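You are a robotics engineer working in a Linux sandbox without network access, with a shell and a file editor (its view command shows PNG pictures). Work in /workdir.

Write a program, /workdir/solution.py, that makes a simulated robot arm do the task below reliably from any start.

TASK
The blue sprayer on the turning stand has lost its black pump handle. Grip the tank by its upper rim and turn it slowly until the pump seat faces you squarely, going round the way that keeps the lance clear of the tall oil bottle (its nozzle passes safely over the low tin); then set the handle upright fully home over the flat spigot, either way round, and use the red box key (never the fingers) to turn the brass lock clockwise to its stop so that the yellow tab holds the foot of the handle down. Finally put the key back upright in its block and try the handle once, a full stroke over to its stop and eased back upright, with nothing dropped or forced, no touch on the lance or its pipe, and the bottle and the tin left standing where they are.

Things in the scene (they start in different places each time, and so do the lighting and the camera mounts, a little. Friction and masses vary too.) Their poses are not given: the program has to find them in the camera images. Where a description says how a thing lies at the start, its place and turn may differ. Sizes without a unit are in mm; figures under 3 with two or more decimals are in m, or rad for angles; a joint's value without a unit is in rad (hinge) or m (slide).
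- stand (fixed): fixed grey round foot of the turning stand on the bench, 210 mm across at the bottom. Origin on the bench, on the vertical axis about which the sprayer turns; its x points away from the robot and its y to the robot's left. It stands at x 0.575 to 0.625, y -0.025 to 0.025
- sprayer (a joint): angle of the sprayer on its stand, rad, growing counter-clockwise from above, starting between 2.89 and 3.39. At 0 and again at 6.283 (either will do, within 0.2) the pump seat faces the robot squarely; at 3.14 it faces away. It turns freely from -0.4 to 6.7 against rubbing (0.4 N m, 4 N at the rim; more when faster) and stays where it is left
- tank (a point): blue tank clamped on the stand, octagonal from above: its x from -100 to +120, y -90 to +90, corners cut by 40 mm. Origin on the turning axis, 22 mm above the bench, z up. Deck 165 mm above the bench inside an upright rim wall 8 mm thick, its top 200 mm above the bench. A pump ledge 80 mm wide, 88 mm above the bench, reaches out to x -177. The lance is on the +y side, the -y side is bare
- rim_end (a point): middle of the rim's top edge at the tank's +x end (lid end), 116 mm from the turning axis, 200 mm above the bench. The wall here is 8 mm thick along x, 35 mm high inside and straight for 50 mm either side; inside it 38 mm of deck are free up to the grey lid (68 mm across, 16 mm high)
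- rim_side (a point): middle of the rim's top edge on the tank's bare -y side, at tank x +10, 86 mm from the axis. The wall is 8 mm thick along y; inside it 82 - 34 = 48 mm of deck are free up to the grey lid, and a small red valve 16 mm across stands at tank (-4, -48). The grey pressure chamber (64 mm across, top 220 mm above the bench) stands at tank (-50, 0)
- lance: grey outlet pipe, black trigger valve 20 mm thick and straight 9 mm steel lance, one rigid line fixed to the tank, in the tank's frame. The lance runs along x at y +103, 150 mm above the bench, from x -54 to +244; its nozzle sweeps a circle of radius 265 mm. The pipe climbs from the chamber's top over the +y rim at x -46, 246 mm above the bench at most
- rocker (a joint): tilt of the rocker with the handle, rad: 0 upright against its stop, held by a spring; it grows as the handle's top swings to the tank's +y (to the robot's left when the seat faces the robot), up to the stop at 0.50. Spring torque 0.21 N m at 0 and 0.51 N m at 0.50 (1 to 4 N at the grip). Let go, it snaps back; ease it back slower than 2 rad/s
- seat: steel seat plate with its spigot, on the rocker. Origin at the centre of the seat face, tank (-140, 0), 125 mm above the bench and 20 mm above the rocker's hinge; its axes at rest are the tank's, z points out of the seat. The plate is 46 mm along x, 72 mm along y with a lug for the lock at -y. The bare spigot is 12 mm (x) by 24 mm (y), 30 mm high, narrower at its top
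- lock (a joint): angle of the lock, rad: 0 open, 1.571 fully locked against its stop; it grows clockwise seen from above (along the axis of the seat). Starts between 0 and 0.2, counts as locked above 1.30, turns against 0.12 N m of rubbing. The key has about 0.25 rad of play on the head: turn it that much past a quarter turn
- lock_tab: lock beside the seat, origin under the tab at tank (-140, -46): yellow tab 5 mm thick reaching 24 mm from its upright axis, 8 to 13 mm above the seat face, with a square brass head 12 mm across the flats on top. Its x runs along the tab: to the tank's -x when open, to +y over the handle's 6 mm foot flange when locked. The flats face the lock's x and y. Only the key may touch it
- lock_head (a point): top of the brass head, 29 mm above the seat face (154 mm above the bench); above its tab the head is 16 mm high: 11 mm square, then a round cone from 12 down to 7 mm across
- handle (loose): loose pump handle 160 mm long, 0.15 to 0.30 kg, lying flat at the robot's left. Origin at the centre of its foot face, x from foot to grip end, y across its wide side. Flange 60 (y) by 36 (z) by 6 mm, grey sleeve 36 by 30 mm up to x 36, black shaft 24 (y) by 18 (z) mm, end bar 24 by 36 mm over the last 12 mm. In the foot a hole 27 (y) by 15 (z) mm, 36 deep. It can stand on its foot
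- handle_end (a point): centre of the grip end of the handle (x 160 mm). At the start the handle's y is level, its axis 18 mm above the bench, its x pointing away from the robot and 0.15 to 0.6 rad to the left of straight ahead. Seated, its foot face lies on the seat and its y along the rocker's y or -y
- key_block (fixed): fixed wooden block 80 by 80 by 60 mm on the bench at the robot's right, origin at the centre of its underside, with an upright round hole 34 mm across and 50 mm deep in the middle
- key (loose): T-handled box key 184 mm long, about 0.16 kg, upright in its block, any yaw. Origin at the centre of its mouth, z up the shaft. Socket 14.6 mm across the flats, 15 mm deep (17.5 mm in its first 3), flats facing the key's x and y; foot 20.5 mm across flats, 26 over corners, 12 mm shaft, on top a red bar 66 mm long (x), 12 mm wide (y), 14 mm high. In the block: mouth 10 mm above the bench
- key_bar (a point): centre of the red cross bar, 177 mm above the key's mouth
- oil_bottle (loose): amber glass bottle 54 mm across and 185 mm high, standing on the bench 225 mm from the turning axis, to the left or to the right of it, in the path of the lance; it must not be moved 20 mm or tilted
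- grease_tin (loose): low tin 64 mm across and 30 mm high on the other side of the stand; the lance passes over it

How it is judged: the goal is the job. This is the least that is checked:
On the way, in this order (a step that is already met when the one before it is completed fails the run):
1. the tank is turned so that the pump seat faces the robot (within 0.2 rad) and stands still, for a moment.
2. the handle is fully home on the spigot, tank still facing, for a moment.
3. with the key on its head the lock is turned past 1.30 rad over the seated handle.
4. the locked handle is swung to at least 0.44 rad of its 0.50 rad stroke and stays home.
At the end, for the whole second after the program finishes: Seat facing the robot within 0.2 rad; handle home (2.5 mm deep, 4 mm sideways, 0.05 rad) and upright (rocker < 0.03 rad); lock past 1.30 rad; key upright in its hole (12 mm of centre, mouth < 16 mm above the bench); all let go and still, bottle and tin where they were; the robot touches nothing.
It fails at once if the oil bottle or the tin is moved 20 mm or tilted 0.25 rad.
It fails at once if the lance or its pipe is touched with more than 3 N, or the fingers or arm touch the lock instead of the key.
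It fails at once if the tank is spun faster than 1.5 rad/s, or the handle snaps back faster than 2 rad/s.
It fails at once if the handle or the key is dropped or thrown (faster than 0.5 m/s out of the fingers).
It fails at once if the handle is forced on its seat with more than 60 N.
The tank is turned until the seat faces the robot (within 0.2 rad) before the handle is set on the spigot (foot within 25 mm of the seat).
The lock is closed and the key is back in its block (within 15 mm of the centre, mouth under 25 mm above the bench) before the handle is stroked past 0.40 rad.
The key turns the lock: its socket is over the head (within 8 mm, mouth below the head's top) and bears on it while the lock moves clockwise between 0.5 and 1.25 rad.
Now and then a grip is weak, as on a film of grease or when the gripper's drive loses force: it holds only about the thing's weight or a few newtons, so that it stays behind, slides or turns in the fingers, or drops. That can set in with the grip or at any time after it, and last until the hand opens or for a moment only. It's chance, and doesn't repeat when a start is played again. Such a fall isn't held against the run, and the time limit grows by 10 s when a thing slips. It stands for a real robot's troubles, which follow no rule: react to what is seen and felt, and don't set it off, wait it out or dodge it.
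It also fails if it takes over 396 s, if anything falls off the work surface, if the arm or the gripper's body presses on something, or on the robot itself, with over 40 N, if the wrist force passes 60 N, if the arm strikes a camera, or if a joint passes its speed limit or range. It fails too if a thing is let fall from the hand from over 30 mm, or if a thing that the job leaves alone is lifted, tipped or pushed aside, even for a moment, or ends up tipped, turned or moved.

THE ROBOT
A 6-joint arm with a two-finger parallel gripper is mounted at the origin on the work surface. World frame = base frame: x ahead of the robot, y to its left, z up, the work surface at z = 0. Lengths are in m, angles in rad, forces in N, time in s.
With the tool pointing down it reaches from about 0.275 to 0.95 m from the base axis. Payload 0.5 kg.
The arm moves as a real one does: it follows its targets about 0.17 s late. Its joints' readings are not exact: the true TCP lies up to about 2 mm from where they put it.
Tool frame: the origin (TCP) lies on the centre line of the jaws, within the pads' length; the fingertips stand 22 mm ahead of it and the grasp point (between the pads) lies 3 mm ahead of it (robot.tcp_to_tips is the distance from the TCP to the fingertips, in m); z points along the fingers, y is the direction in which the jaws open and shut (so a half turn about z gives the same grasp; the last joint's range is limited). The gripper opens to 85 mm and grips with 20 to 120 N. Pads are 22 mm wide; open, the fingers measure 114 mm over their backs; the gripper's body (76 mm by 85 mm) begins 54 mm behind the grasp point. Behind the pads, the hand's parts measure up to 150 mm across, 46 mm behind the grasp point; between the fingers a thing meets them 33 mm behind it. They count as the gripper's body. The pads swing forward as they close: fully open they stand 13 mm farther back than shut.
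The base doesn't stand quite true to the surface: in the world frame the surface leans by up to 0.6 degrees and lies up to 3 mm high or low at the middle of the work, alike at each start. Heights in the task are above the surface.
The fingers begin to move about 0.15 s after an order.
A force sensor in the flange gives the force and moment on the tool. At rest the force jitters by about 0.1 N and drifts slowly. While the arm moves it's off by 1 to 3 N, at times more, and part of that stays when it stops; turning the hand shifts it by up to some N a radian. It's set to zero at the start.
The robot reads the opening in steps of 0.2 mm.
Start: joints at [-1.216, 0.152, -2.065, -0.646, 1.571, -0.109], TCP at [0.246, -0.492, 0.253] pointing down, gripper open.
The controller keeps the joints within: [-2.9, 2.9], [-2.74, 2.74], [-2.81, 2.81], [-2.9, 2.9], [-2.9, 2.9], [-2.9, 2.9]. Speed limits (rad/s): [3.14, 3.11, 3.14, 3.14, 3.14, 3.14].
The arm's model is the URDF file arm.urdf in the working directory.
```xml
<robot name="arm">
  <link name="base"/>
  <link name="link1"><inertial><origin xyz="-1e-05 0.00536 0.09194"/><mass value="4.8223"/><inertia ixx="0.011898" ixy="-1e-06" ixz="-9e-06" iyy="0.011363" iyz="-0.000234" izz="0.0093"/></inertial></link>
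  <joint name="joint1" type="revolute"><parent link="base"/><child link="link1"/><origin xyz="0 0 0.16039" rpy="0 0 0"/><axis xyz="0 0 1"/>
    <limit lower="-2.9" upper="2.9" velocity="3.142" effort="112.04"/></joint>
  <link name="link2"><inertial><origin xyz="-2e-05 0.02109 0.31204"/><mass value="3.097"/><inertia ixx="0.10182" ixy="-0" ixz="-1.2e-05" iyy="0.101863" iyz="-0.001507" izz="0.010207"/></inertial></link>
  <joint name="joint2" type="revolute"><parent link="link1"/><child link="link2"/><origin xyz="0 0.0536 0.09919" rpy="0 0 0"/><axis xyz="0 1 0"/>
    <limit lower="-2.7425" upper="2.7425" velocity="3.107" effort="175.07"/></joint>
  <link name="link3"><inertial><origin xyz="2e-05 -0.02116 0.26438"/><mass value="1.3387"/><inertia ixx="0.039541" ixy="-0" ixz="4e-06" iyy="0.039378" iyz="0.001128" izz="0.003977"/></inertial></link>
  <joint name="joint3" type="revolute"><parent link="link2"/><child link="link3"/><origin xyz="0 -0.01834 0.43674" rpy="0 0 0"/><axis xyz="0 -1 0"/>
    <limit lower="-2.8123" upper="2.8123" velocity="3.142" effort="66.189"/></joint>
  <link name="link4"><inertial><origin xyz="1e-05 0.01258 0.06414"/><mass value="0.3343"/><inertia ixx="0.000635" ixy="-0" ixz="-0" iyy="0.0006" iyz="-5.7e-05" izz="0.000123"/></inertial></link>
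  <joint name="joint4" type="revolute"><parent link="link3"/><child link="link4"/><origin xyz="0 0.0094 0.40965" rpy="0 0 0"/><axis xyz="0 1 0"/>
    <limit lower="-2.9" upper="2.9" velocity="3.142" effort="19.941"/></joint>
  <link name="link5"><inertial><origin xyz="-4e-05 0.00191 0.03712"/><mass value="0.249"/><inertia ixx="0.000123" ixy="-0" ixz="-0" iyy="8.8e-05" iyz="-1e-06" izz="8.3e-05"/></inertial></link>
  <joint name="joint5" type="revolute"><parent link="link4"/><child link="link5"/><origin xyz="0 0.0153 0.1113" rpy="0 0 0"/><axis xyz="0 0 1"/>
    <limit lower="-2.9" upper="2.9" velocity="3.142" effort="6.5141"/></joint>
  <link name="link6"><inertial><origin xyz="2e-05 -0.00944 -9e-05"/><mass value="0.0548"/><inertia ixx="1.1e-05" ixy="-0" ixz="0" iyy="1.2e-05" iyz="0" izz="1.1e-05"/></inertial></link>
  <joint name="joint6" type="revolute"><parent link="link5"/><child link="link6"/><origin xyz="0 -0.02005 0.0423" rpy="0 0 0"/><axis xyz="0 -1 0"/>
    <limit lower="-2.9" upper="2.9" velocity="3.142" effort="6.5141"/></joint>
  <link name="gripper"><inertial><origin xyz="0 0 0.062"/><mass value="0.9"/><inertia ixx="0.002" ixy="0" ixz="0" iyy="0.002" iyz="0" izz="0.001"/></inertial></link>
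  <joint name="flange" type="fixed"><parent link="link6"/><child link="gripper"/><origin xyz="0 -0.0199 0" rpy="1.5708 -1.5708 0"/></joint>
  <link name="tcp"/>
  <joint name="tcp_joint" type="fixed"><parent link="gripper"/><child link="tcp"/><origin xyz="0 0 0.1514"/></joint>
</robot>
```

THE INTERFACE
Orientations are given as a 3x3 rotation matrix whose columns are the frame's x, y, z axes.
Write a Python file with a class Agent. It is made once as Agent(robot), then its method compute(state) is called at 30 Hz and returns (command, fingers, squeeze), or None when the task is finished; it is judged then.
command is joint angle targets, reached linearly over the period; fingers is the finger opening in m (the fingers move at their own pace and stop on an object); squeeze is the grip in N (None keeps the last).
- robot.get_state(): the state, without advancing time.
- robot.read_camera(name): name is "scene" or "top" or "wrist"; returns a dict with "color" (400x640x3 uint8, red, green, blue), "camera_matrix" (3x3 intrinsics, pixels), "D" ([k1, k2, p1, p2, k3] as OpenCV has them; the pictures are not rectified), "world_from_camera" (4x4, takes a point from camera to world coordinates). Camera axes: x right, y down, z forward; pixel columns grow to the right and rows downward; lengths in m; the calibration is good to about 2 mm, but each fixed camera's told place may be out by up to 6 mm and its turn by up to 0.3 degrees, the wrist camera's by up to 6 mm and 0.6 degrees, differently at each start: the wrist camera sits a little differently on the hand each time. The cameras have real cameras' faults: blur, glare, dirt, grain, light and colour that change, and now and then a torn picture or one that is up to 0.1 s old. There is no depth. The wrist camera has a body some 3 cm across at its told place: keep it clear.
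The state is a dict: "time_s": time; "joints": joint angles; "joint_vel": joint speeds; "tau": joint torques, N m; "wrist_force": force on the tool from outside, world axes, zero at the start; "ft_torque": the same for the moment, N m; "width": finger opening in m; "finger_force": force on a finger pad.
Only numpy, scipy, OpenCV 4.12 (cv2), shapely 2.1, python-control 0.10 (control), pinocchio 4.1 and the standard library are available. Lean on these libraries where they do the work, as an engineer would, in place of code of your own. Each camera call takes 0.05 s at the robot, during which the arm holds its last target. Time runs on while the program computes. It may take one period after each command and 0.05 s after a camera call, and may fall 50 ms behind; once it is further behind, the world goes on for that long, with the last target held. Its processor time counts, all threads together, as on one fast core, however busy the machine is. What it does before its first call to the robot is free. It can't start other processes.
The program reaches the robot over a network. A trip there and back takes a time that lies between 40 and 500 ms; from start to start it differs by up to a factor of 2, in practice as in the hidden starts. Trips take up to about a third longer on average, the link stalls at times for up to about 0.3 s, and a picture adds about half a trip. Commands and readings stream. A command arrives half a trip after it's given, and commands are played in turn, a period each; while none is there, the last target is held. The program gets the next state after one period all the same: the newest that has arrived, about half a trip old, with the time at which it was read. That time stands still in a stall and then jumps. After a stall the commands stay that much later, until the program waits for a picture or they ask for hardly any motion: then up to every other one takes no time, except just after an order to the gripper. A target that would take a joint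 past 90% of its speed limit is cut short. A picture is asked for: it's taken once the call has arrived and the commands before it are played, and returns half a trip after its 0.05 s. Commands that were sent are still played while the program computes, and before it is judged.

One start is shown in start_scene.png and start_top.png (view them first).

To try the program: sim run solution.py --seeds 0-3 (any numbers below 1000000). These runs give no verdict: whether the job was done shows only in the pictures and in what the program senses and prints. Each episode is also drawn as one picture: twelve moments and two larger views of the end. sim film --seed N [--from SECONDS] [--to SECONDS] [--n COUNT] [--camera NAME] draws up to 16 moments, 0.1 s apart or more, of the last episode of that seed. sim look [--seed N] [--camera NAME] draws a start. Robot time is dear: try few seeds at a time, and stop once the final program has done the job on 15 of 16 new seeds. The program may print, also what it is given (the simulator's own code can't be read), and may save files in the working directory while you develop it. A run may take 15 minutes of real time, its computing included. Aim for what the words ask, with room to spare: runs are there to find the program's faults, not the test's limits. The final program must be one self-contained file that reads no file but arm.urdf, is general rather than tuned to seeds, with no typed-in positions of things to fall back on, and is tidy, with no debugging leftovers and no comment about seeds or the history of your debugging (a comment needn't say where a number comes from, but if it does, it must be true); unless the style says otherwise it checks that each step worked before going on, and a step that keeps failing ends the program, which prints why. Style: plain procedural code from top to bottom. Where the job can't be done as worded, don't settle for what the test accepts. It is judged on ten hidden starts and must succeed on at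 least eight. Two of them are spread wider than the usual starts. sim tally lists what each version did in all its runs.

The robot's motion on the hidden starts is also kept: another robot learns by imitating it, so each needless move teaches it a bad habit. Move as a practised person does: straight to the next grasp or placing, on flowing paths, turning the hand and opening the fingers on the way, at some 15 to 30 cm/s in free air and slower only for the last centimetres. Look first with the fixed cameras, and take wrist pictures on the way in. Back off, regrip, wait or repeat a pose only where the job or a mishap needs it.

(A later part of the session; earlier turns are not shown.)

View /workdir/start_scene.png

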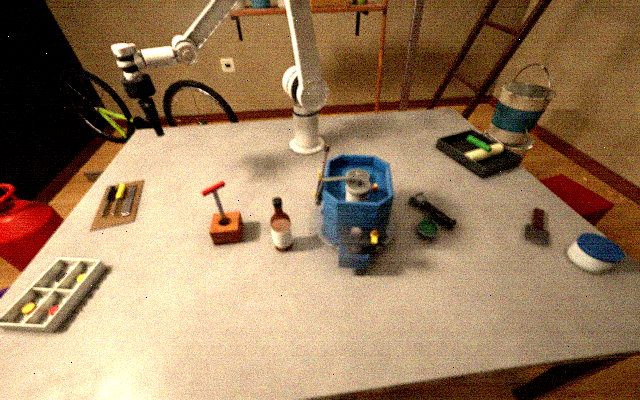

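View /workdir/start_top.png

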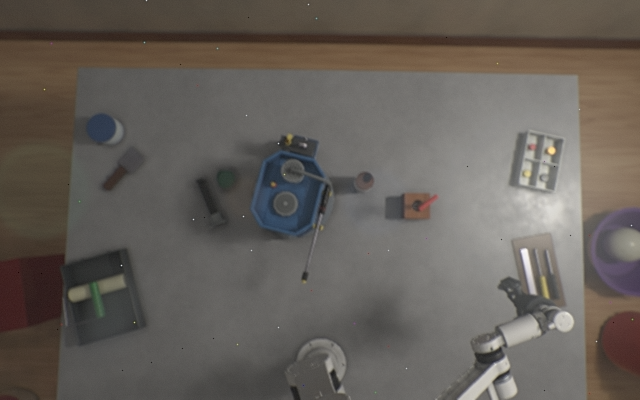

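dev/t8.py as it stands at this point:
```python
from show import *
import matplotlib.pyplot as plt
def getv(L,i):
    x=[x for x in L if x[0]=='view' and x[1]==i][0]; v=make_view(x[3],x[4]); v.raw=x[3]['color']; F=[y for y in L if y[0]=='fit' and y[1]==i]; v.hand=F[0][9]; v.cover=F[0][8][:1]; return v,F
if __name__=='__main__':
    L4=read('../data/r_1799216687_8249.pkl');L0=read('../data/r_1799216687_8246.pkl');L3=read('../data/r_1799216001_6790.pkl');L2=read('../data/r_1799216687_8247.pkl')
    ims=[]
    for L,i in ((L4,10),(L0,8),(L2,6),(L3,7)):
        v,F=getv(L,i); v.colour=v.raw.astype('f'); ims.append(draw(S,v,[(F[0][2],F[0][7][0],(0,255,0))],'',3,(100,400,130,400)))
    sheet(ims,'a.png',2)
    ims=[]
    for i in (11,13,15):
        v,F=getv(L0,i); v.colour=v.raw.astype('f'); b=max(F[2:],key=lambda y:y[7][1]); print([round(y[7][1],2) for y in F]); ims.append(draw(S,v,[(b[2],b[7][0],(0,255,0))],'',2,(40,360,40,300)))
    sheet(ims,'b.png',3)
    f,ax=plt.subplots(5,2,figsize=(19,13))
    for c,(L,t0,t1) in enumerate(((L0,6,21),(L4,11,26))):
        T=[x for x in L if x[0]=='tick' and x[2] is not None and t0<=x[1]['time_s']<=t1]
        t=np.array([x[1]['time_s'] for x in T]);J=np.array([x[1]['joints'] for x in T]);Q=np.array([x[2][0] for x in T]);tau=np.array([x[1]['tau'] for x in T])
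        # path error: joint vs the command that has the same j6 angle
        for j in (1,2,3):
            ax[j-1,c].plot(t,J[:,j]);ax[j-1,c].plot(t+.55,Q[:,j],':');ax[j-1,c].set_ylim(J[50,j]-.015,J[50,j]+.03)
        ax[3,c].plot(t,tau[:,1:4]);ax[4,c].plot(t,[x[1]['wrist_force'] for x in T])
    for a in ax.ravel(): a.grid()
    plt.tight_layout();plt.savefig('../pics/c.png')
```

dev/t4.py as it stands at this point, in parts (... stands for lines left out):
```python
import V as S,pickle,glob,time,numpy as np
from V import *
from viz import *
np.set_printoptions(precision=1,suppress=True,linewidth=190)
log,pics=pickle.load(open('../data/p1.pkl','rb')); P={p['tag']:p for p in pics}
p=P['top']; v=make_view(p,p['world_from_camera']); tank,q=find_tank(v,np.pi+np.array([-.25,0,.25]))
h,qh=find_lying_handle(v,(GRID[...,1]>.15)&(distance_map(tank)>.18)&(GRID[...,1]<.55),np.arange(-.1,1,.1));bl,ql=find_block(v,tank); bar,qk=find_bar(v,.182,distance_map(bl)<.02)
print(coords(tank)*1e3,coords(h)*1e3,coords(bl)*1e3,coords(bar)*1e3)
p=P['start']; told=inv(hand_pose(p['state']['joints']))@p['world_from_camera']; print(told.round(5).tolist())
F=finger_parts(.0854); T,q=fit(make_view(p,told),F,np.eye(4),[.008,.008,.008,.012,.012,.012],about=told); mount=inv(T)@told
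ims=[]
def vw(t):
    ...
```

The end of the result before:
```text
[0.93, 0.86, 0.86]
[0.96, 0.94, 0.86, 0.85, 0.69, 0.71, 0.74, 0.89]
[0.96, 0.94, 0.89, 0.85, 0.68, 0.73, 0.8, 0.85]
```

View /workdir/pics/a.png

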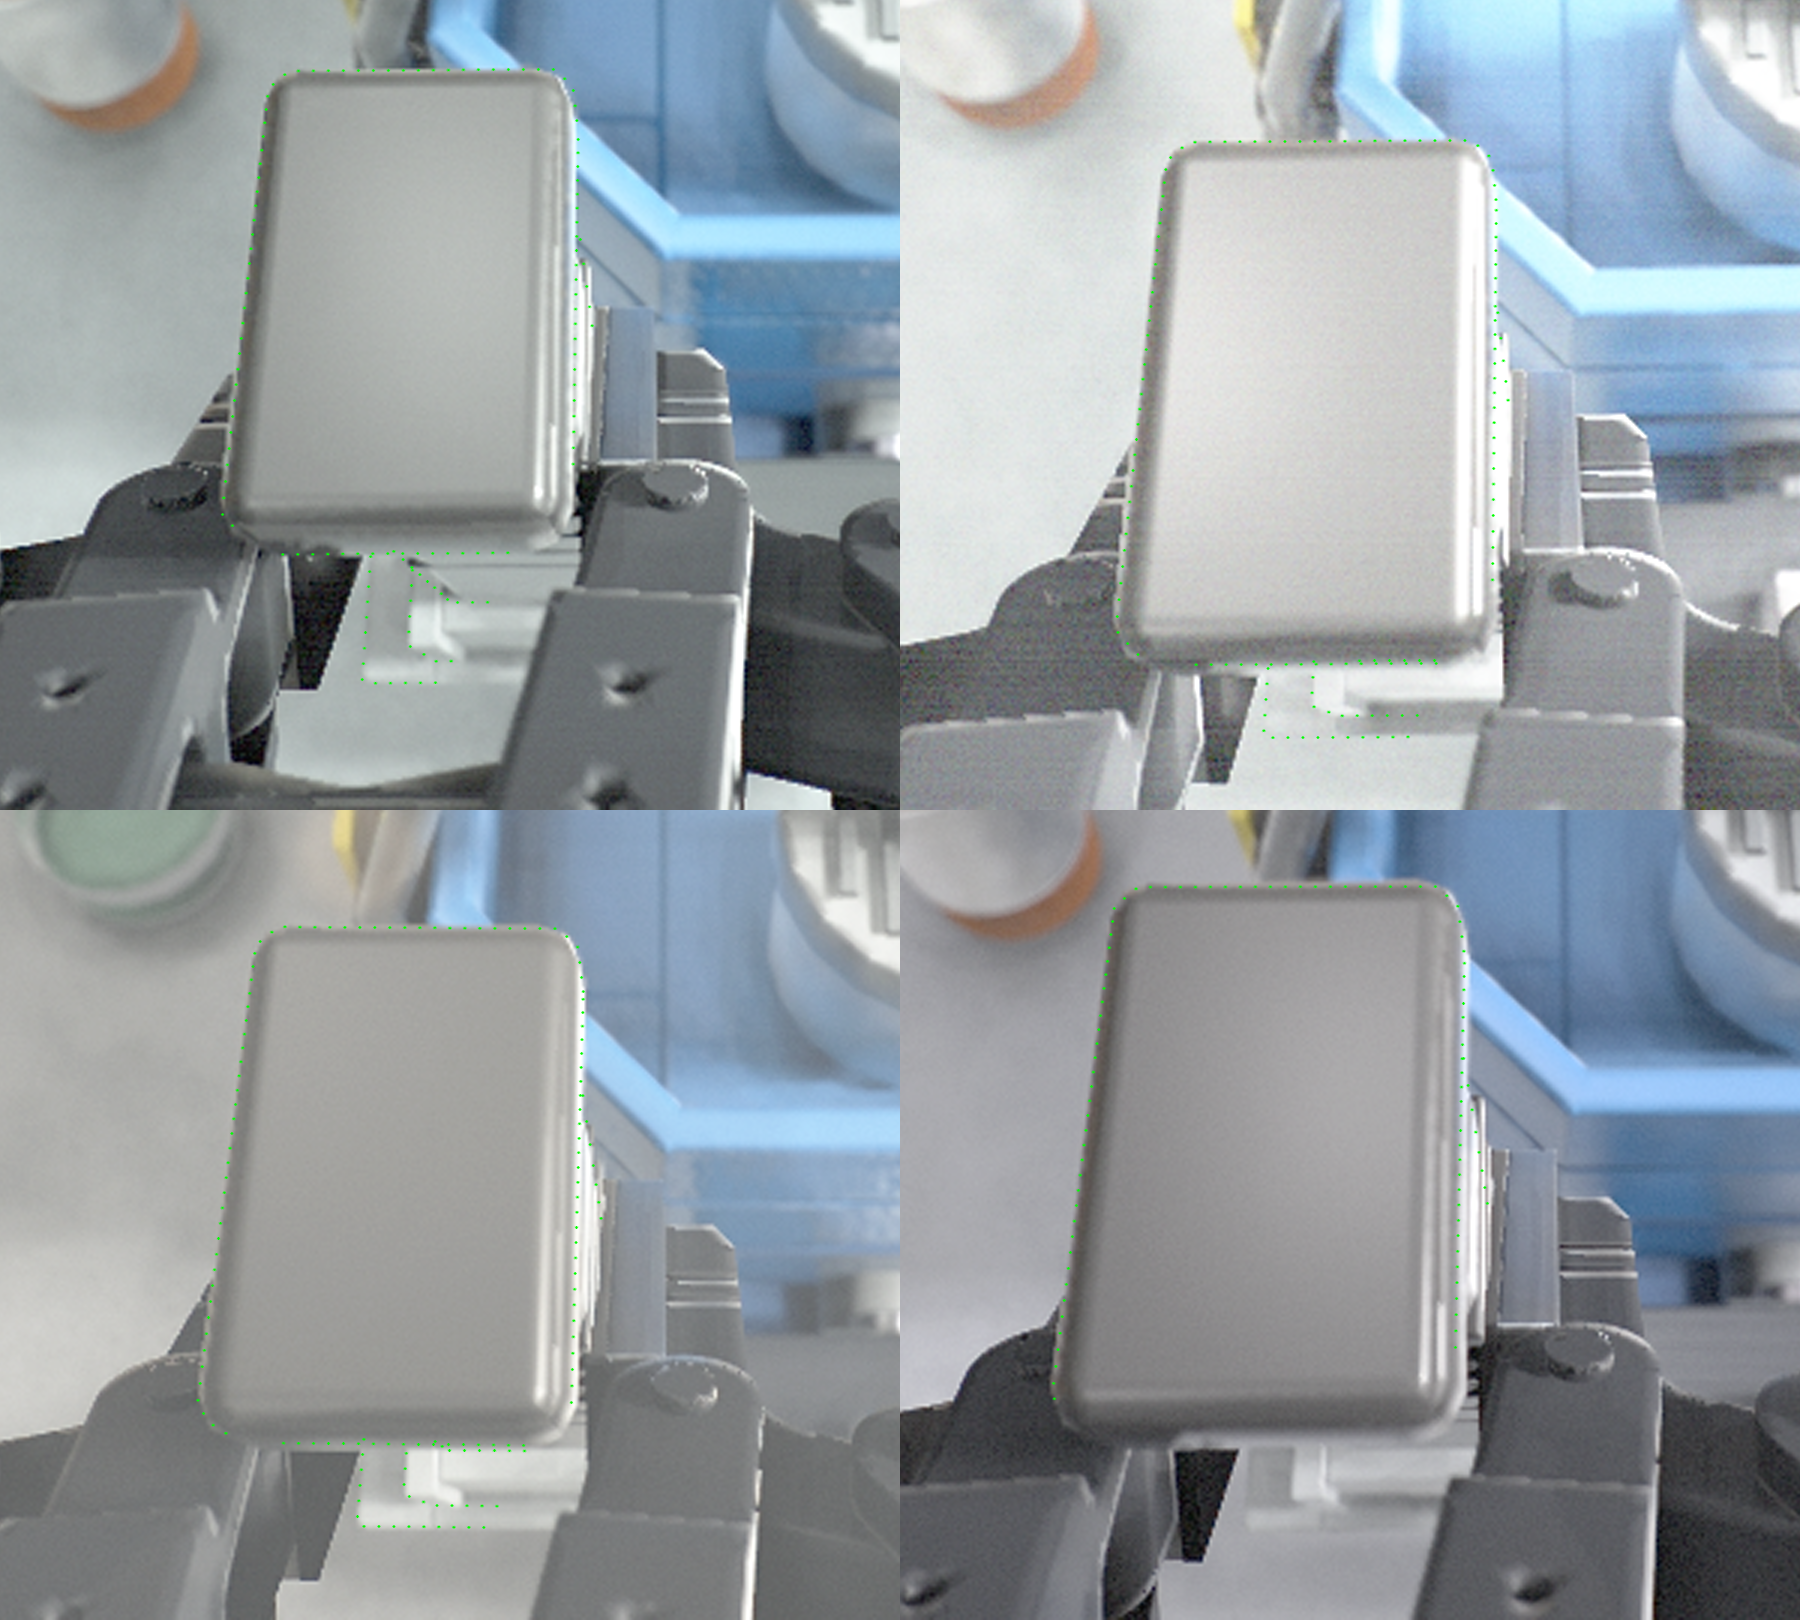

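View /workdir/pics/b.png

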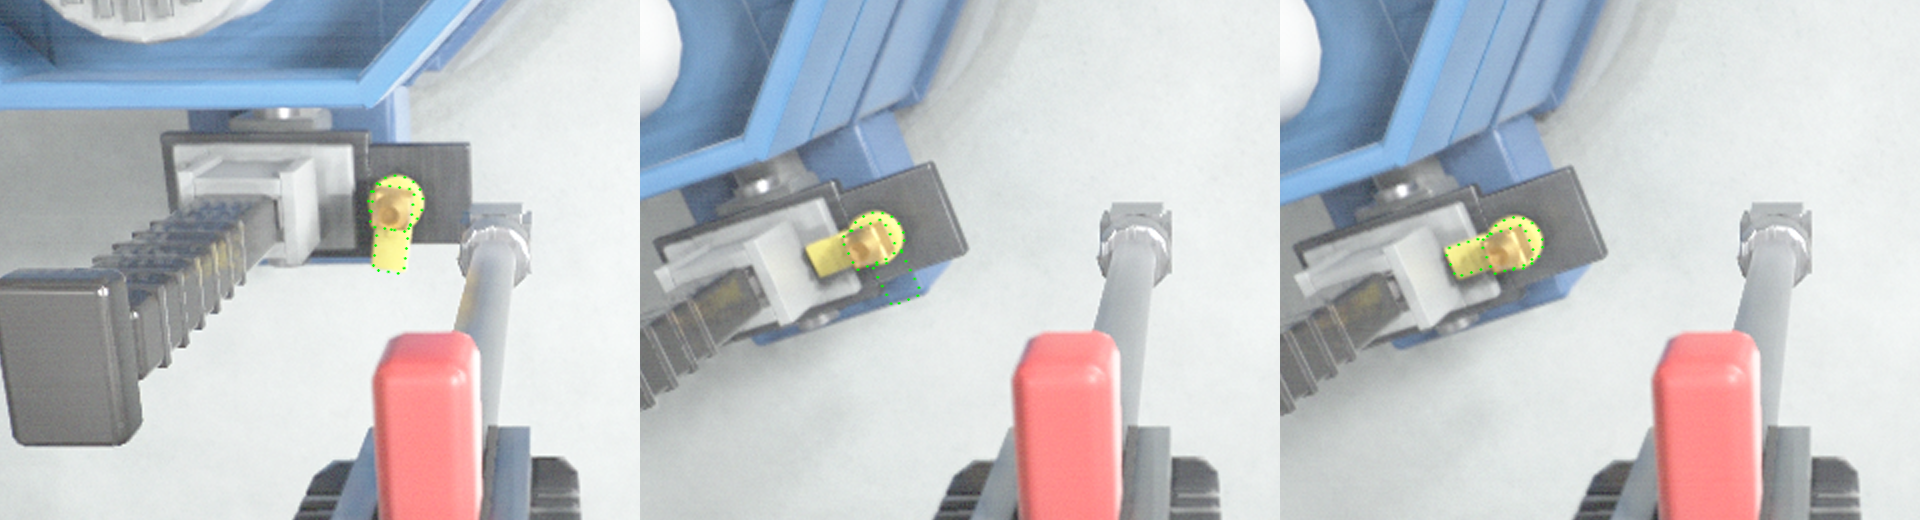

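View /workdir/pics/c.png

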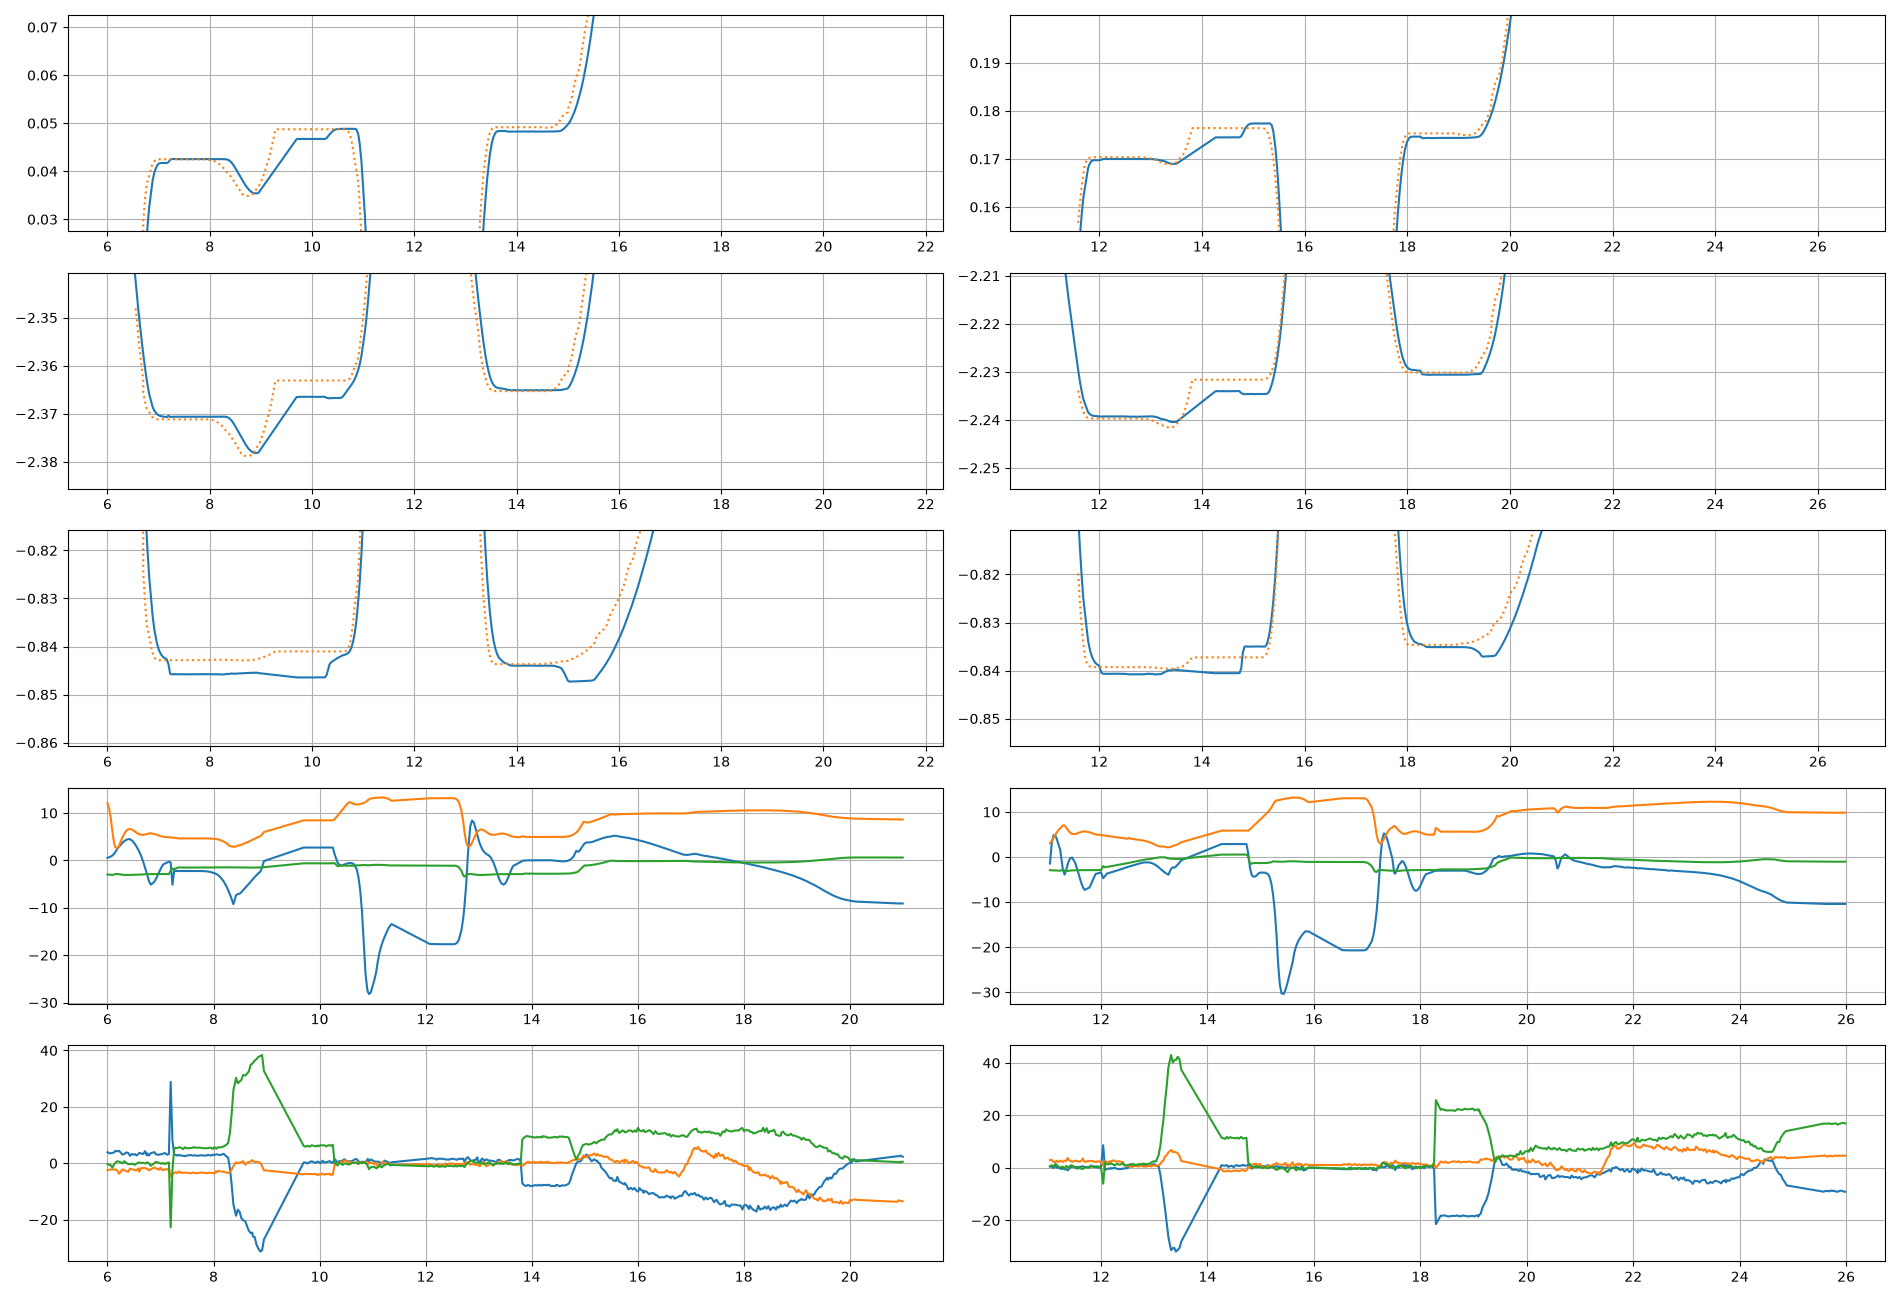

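```bash
cd /workdir/dev; cat > t9.py <<'E'
from t8 import *
import glob
np.set_printoptions(precision=2,suppress=True,linewidth=190)
ims=[]
for f in sorted(glob.glob('../data/r_*')):
    L=read(f); T=[x for x in L if x[0]=='tick' and x[2] is not None]
    Q=np.array([x[2][0] for x in T]);J=np.array([x[1]['joints'] for x in T]);t=np.array([x[1]['time_s'] for x in T]);FF=np.array([x[1]['finger_force'] for x in T]);tau=np.array([x[1]['tau'] for x in T])
    d=np.zeros(6); rows=[]
    for i in range(1,len(T)):
        if t[i]-t[i-1]>.5 and abs(Q[i-1]-Q[i-5]).max()==0 and FF[i]==0 and i>20:
            g=pin.computeGeneralizedGravity(MODEL,DATA,J[i]); rows.append(np.r_[(J[i]-Q[i-1])*1e3*d,(tau[i]-g)*d])
        dq=Q[i]-Q[i-1]; d=np.where(abs(dq)>3e-4,np.sign(dq),d)
    print(f); print(np.array(rows))
    for x in L:
        if x[0]=='fit' and x[3][2,3]<.03 and len(x[2])==4 and x[9] is not None and x[3][2,0]<.5 and x[9][2,3]>.15:
            v,F=getv(L,x[1]); v.colour=v.raw.astype('f'); ims.append(draw(S,v,[(x[2],x[7][0],(0,255,0))],f[-9:],3.2,(230,350,20,320)))
sheet(ims,'a.png',5)
E
python t9.py
```

View /workdir/pics/a.png

```text
../data/r_1799216001_6790.pkl
[]
../data/r_1799216687_8246.pkl
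[]
../data/r_1799216687_8247.pkl
[]
../data/r_1799216687_8249.pkl
[]
../data/r_1799216687_8251.pkl
[]
```

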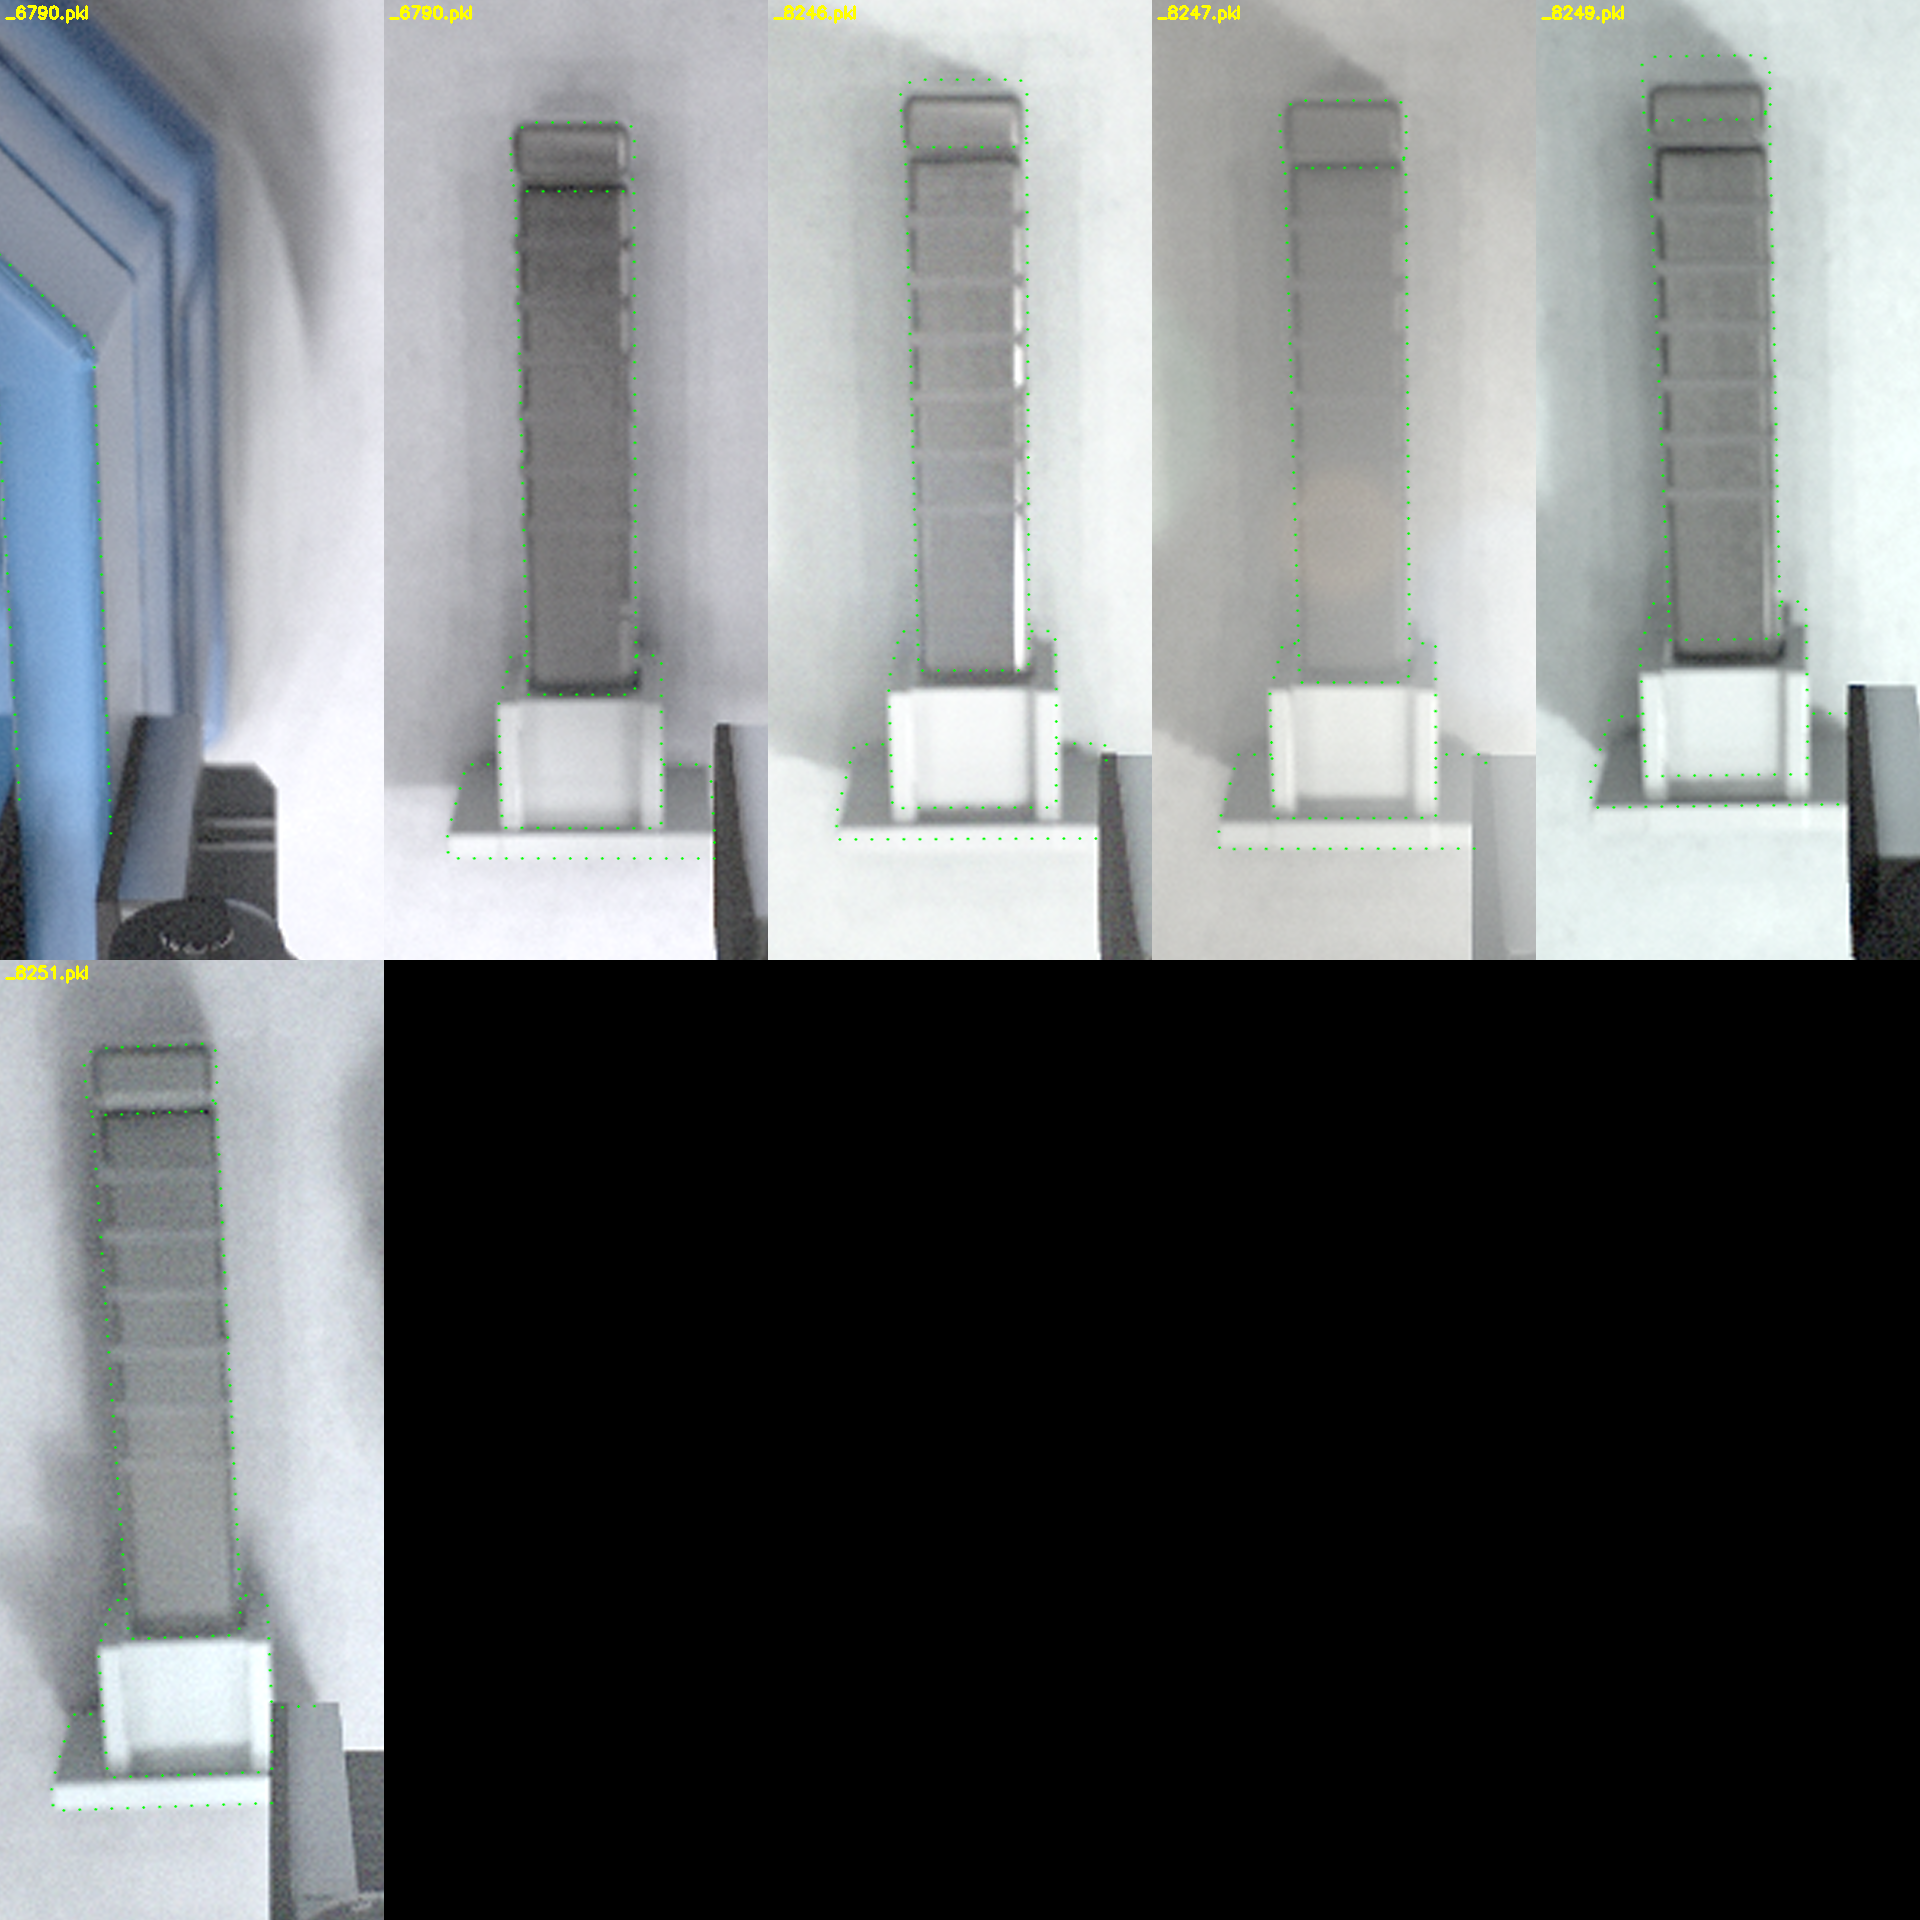

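```bash
cd /workdir/dev; cat > t10.py <<'E'
from t8 import *
import glob
np.set_printoptions(precision=1,suppress=True,linewidth=190)
f,ax=plt.subplots(4,3,figsize=(20,13))
for c,(fn,t0,t1,g) in enumerate((('r_1799216687_8249',37,50,.119),('r_1799216687_8251',37,48,.113),('r_1799216687_8247',26,38,.114))):
    L=read('../data/%s.pkl'%fn);T=[x for x in L if x[0]=='tick' and x[2] is not None and t0<=x[1]['time_s']<=t1]
    G=inv(frame(g,0,.008,pitch=.87)); t=np.array([x[1]['time_s'] for x in T])
    A=np.array([(hand_pose(x[1]['joints'])@G)[:3,3] for x in T])*1e3;B=np.array([(x[3]@G)[:3,3] for x in T])*1e3
    ax[0,c].plot(t,A[:,0],'.-');ax[0,c].plot(t,B[:,0],':');ax[1,c].plot(t,A[:,2]-125,'.-');ax[1,c].plot(t,B[:,2]-125,':');ax[1,c].set_ylim(-8,50)
    ax[2,c].plot(t,[x[1]['wrist_force'] for x in T]);ax[3,c].plot(t,[x[1]['ft_torque'] for x in T])
for a in ax.ravel(): a.grid()
plt.tight_layout();plt.savefig('../pics/c.png')
log,pics=pickle.load(open('../data/p1.pkl','rb'));P_={p['tag']:p for p in pics}
def c(t,x,y,w,h): return cv2.resize((255*(P_[t]['color'][y:y+h,x:x+w,::-1]/170.).clip(0,1)).astype(np.uint8),(600,600),interpolation=cv2.INTER_CUBIC)
cv2.imwrite('../pics/a.png',np.hstack([c('seat',320,220,60,60),c('tank2',528,155,66,66),c('tank3',55,55,60,60)]))
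for f in sorted(glob.glob('../data/r_*')):
    L=read(f); T=[x for x in L if x[0]=='tick' and x[2] is not None]
    Q=np.array([x[2][0] for x in T]);J=np.array([x[1]['joints'] for x in T]);t=np.array([x[1]['time_s'] for x in T]);FF=np.array([x[1]['finger_force'] for x in T]);tau=np.array([x[1]['tau'] for x in T])
    d=np.zeros(6); rows=[]
    for i in range(1,len(T)):
        if t[i]-t[i-1]>.5 and abs(Q[i-2]-Q[i-5]).max()==0 and FF[i]==0 and i>20:
            g=pin.computeGeneralizedGravity(MODEL,DATA,J[i]); rows.append(np.r_[(J[i]-Q[i-2])*1e3*dd,(tau[i]-g)*dd])
        dd=d.copy(); dq=Q[i]-Q[i-1]; d=np.where(abs(dq)>3e-4,np.sign(dq),d)
    print(f); print(np.array(rows))
E
python t10.py
```

View /workdir/pics/c.png

View /workdir/pics/a.png

```text
../data/r_1799216001_6790.pkl
[[-0.5 -0.6 -0.5 -0.1 -0.  -0.   5.1  8.9  3.5  0.9 -0.   0.3]
 [-0.4 -0.9 -1.  -0.7 -0.  -0.5  5.1  9.1  3.5  0.9  0.   0.3]
 [-0.4 -1.  -0.9  0.  -0.2 -0.3  5.1  9.1  3.4  0.9  0.3  0.3]
 [-0.8 -1.1 -0.6 -0.6  0.4 -0.4  5.1  8.5  3.5  0.9  0.1  0.3]]
../data/r_1799216687_8246.pkl
[[-0.6 -0.9 -0.5 -0.3  0.  -0.1  5.1  8.9  3.4  0.9 -0.   0.3]
 [-0.1 -0.2 -0.2  0.   0.  -0.1  5.   9.1  3.4  0.9  0.   0.3]
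 [-0.4 -0.7  0.9 -0.5 -0.   0.   5.1  9.1 -3.7  0.9 -0.   0.3]
 [-0.1 -0.9 -0.6 -0.1 -0.2 -0.   5.1  9.2  3.5  0.9  0.4  0.3]
 [-0.3 -0.2 -0.3 -0.   0.1 -0.   5.   9.   3.5  0.9 -0.4  0.3]]
../data/r_1799216687_8247.pkl
[[-0.5 -0.6 -0.3 -0.2  0.   0.   5.1  8.9  3.4  0.9 -0.   0.3]
 [-0.6 -0.8 -0.6 -0.5 -0.  -0.   5.1  9.1  3.5  0.9 -0.   0.3]
 [-0.3 -1.1 -0.8 -0.  -0.  -0.2  5.1  9.2  3.5  0.9  0.4  0.3]]
../data/r_1799216687_8249.pkl
[[-0.6 -0.9 -0.5 -0.3  0.  -0.1  5.1  9.   3.4  0.9 -0.   0.3]
 [ 0.3 -0.2 -0.2 -0.   0.  -0.1 -5.   9.2  3.4  0.9  0.   0.3]
 [-0.1 -0.2 -0.2  0.   0.   0.   5.   9.2  3.4  0.9  0.   0.3]
 [-0.4 -0.7 -0.4 -0.4 -0.   0.   5.1  9.1  3.5  0.9 -0.   0.3]]
../data/r_1799216687_8251.pkl
[[-0.6 -0.7 -0.3 -0.3 -0.  -0.1  5.1  8.9  3.4  0.9 -0.   0.3]
 [-0.1 -0.2 -0.2  0.  -0.  -0.1  5.   9.1  3.4  0.9 -0.   0.3]
 [-0.4 -0.7 -0.5 -0.4 -0.  -0.   5.1  9.1  3.5  0.9 -0.   0.3]
 [-0.2 -1.1 -0.6 -0.3 -0.3 -0.1  5.1  9.2  3.5  0.9  0.4  0.3]]
```

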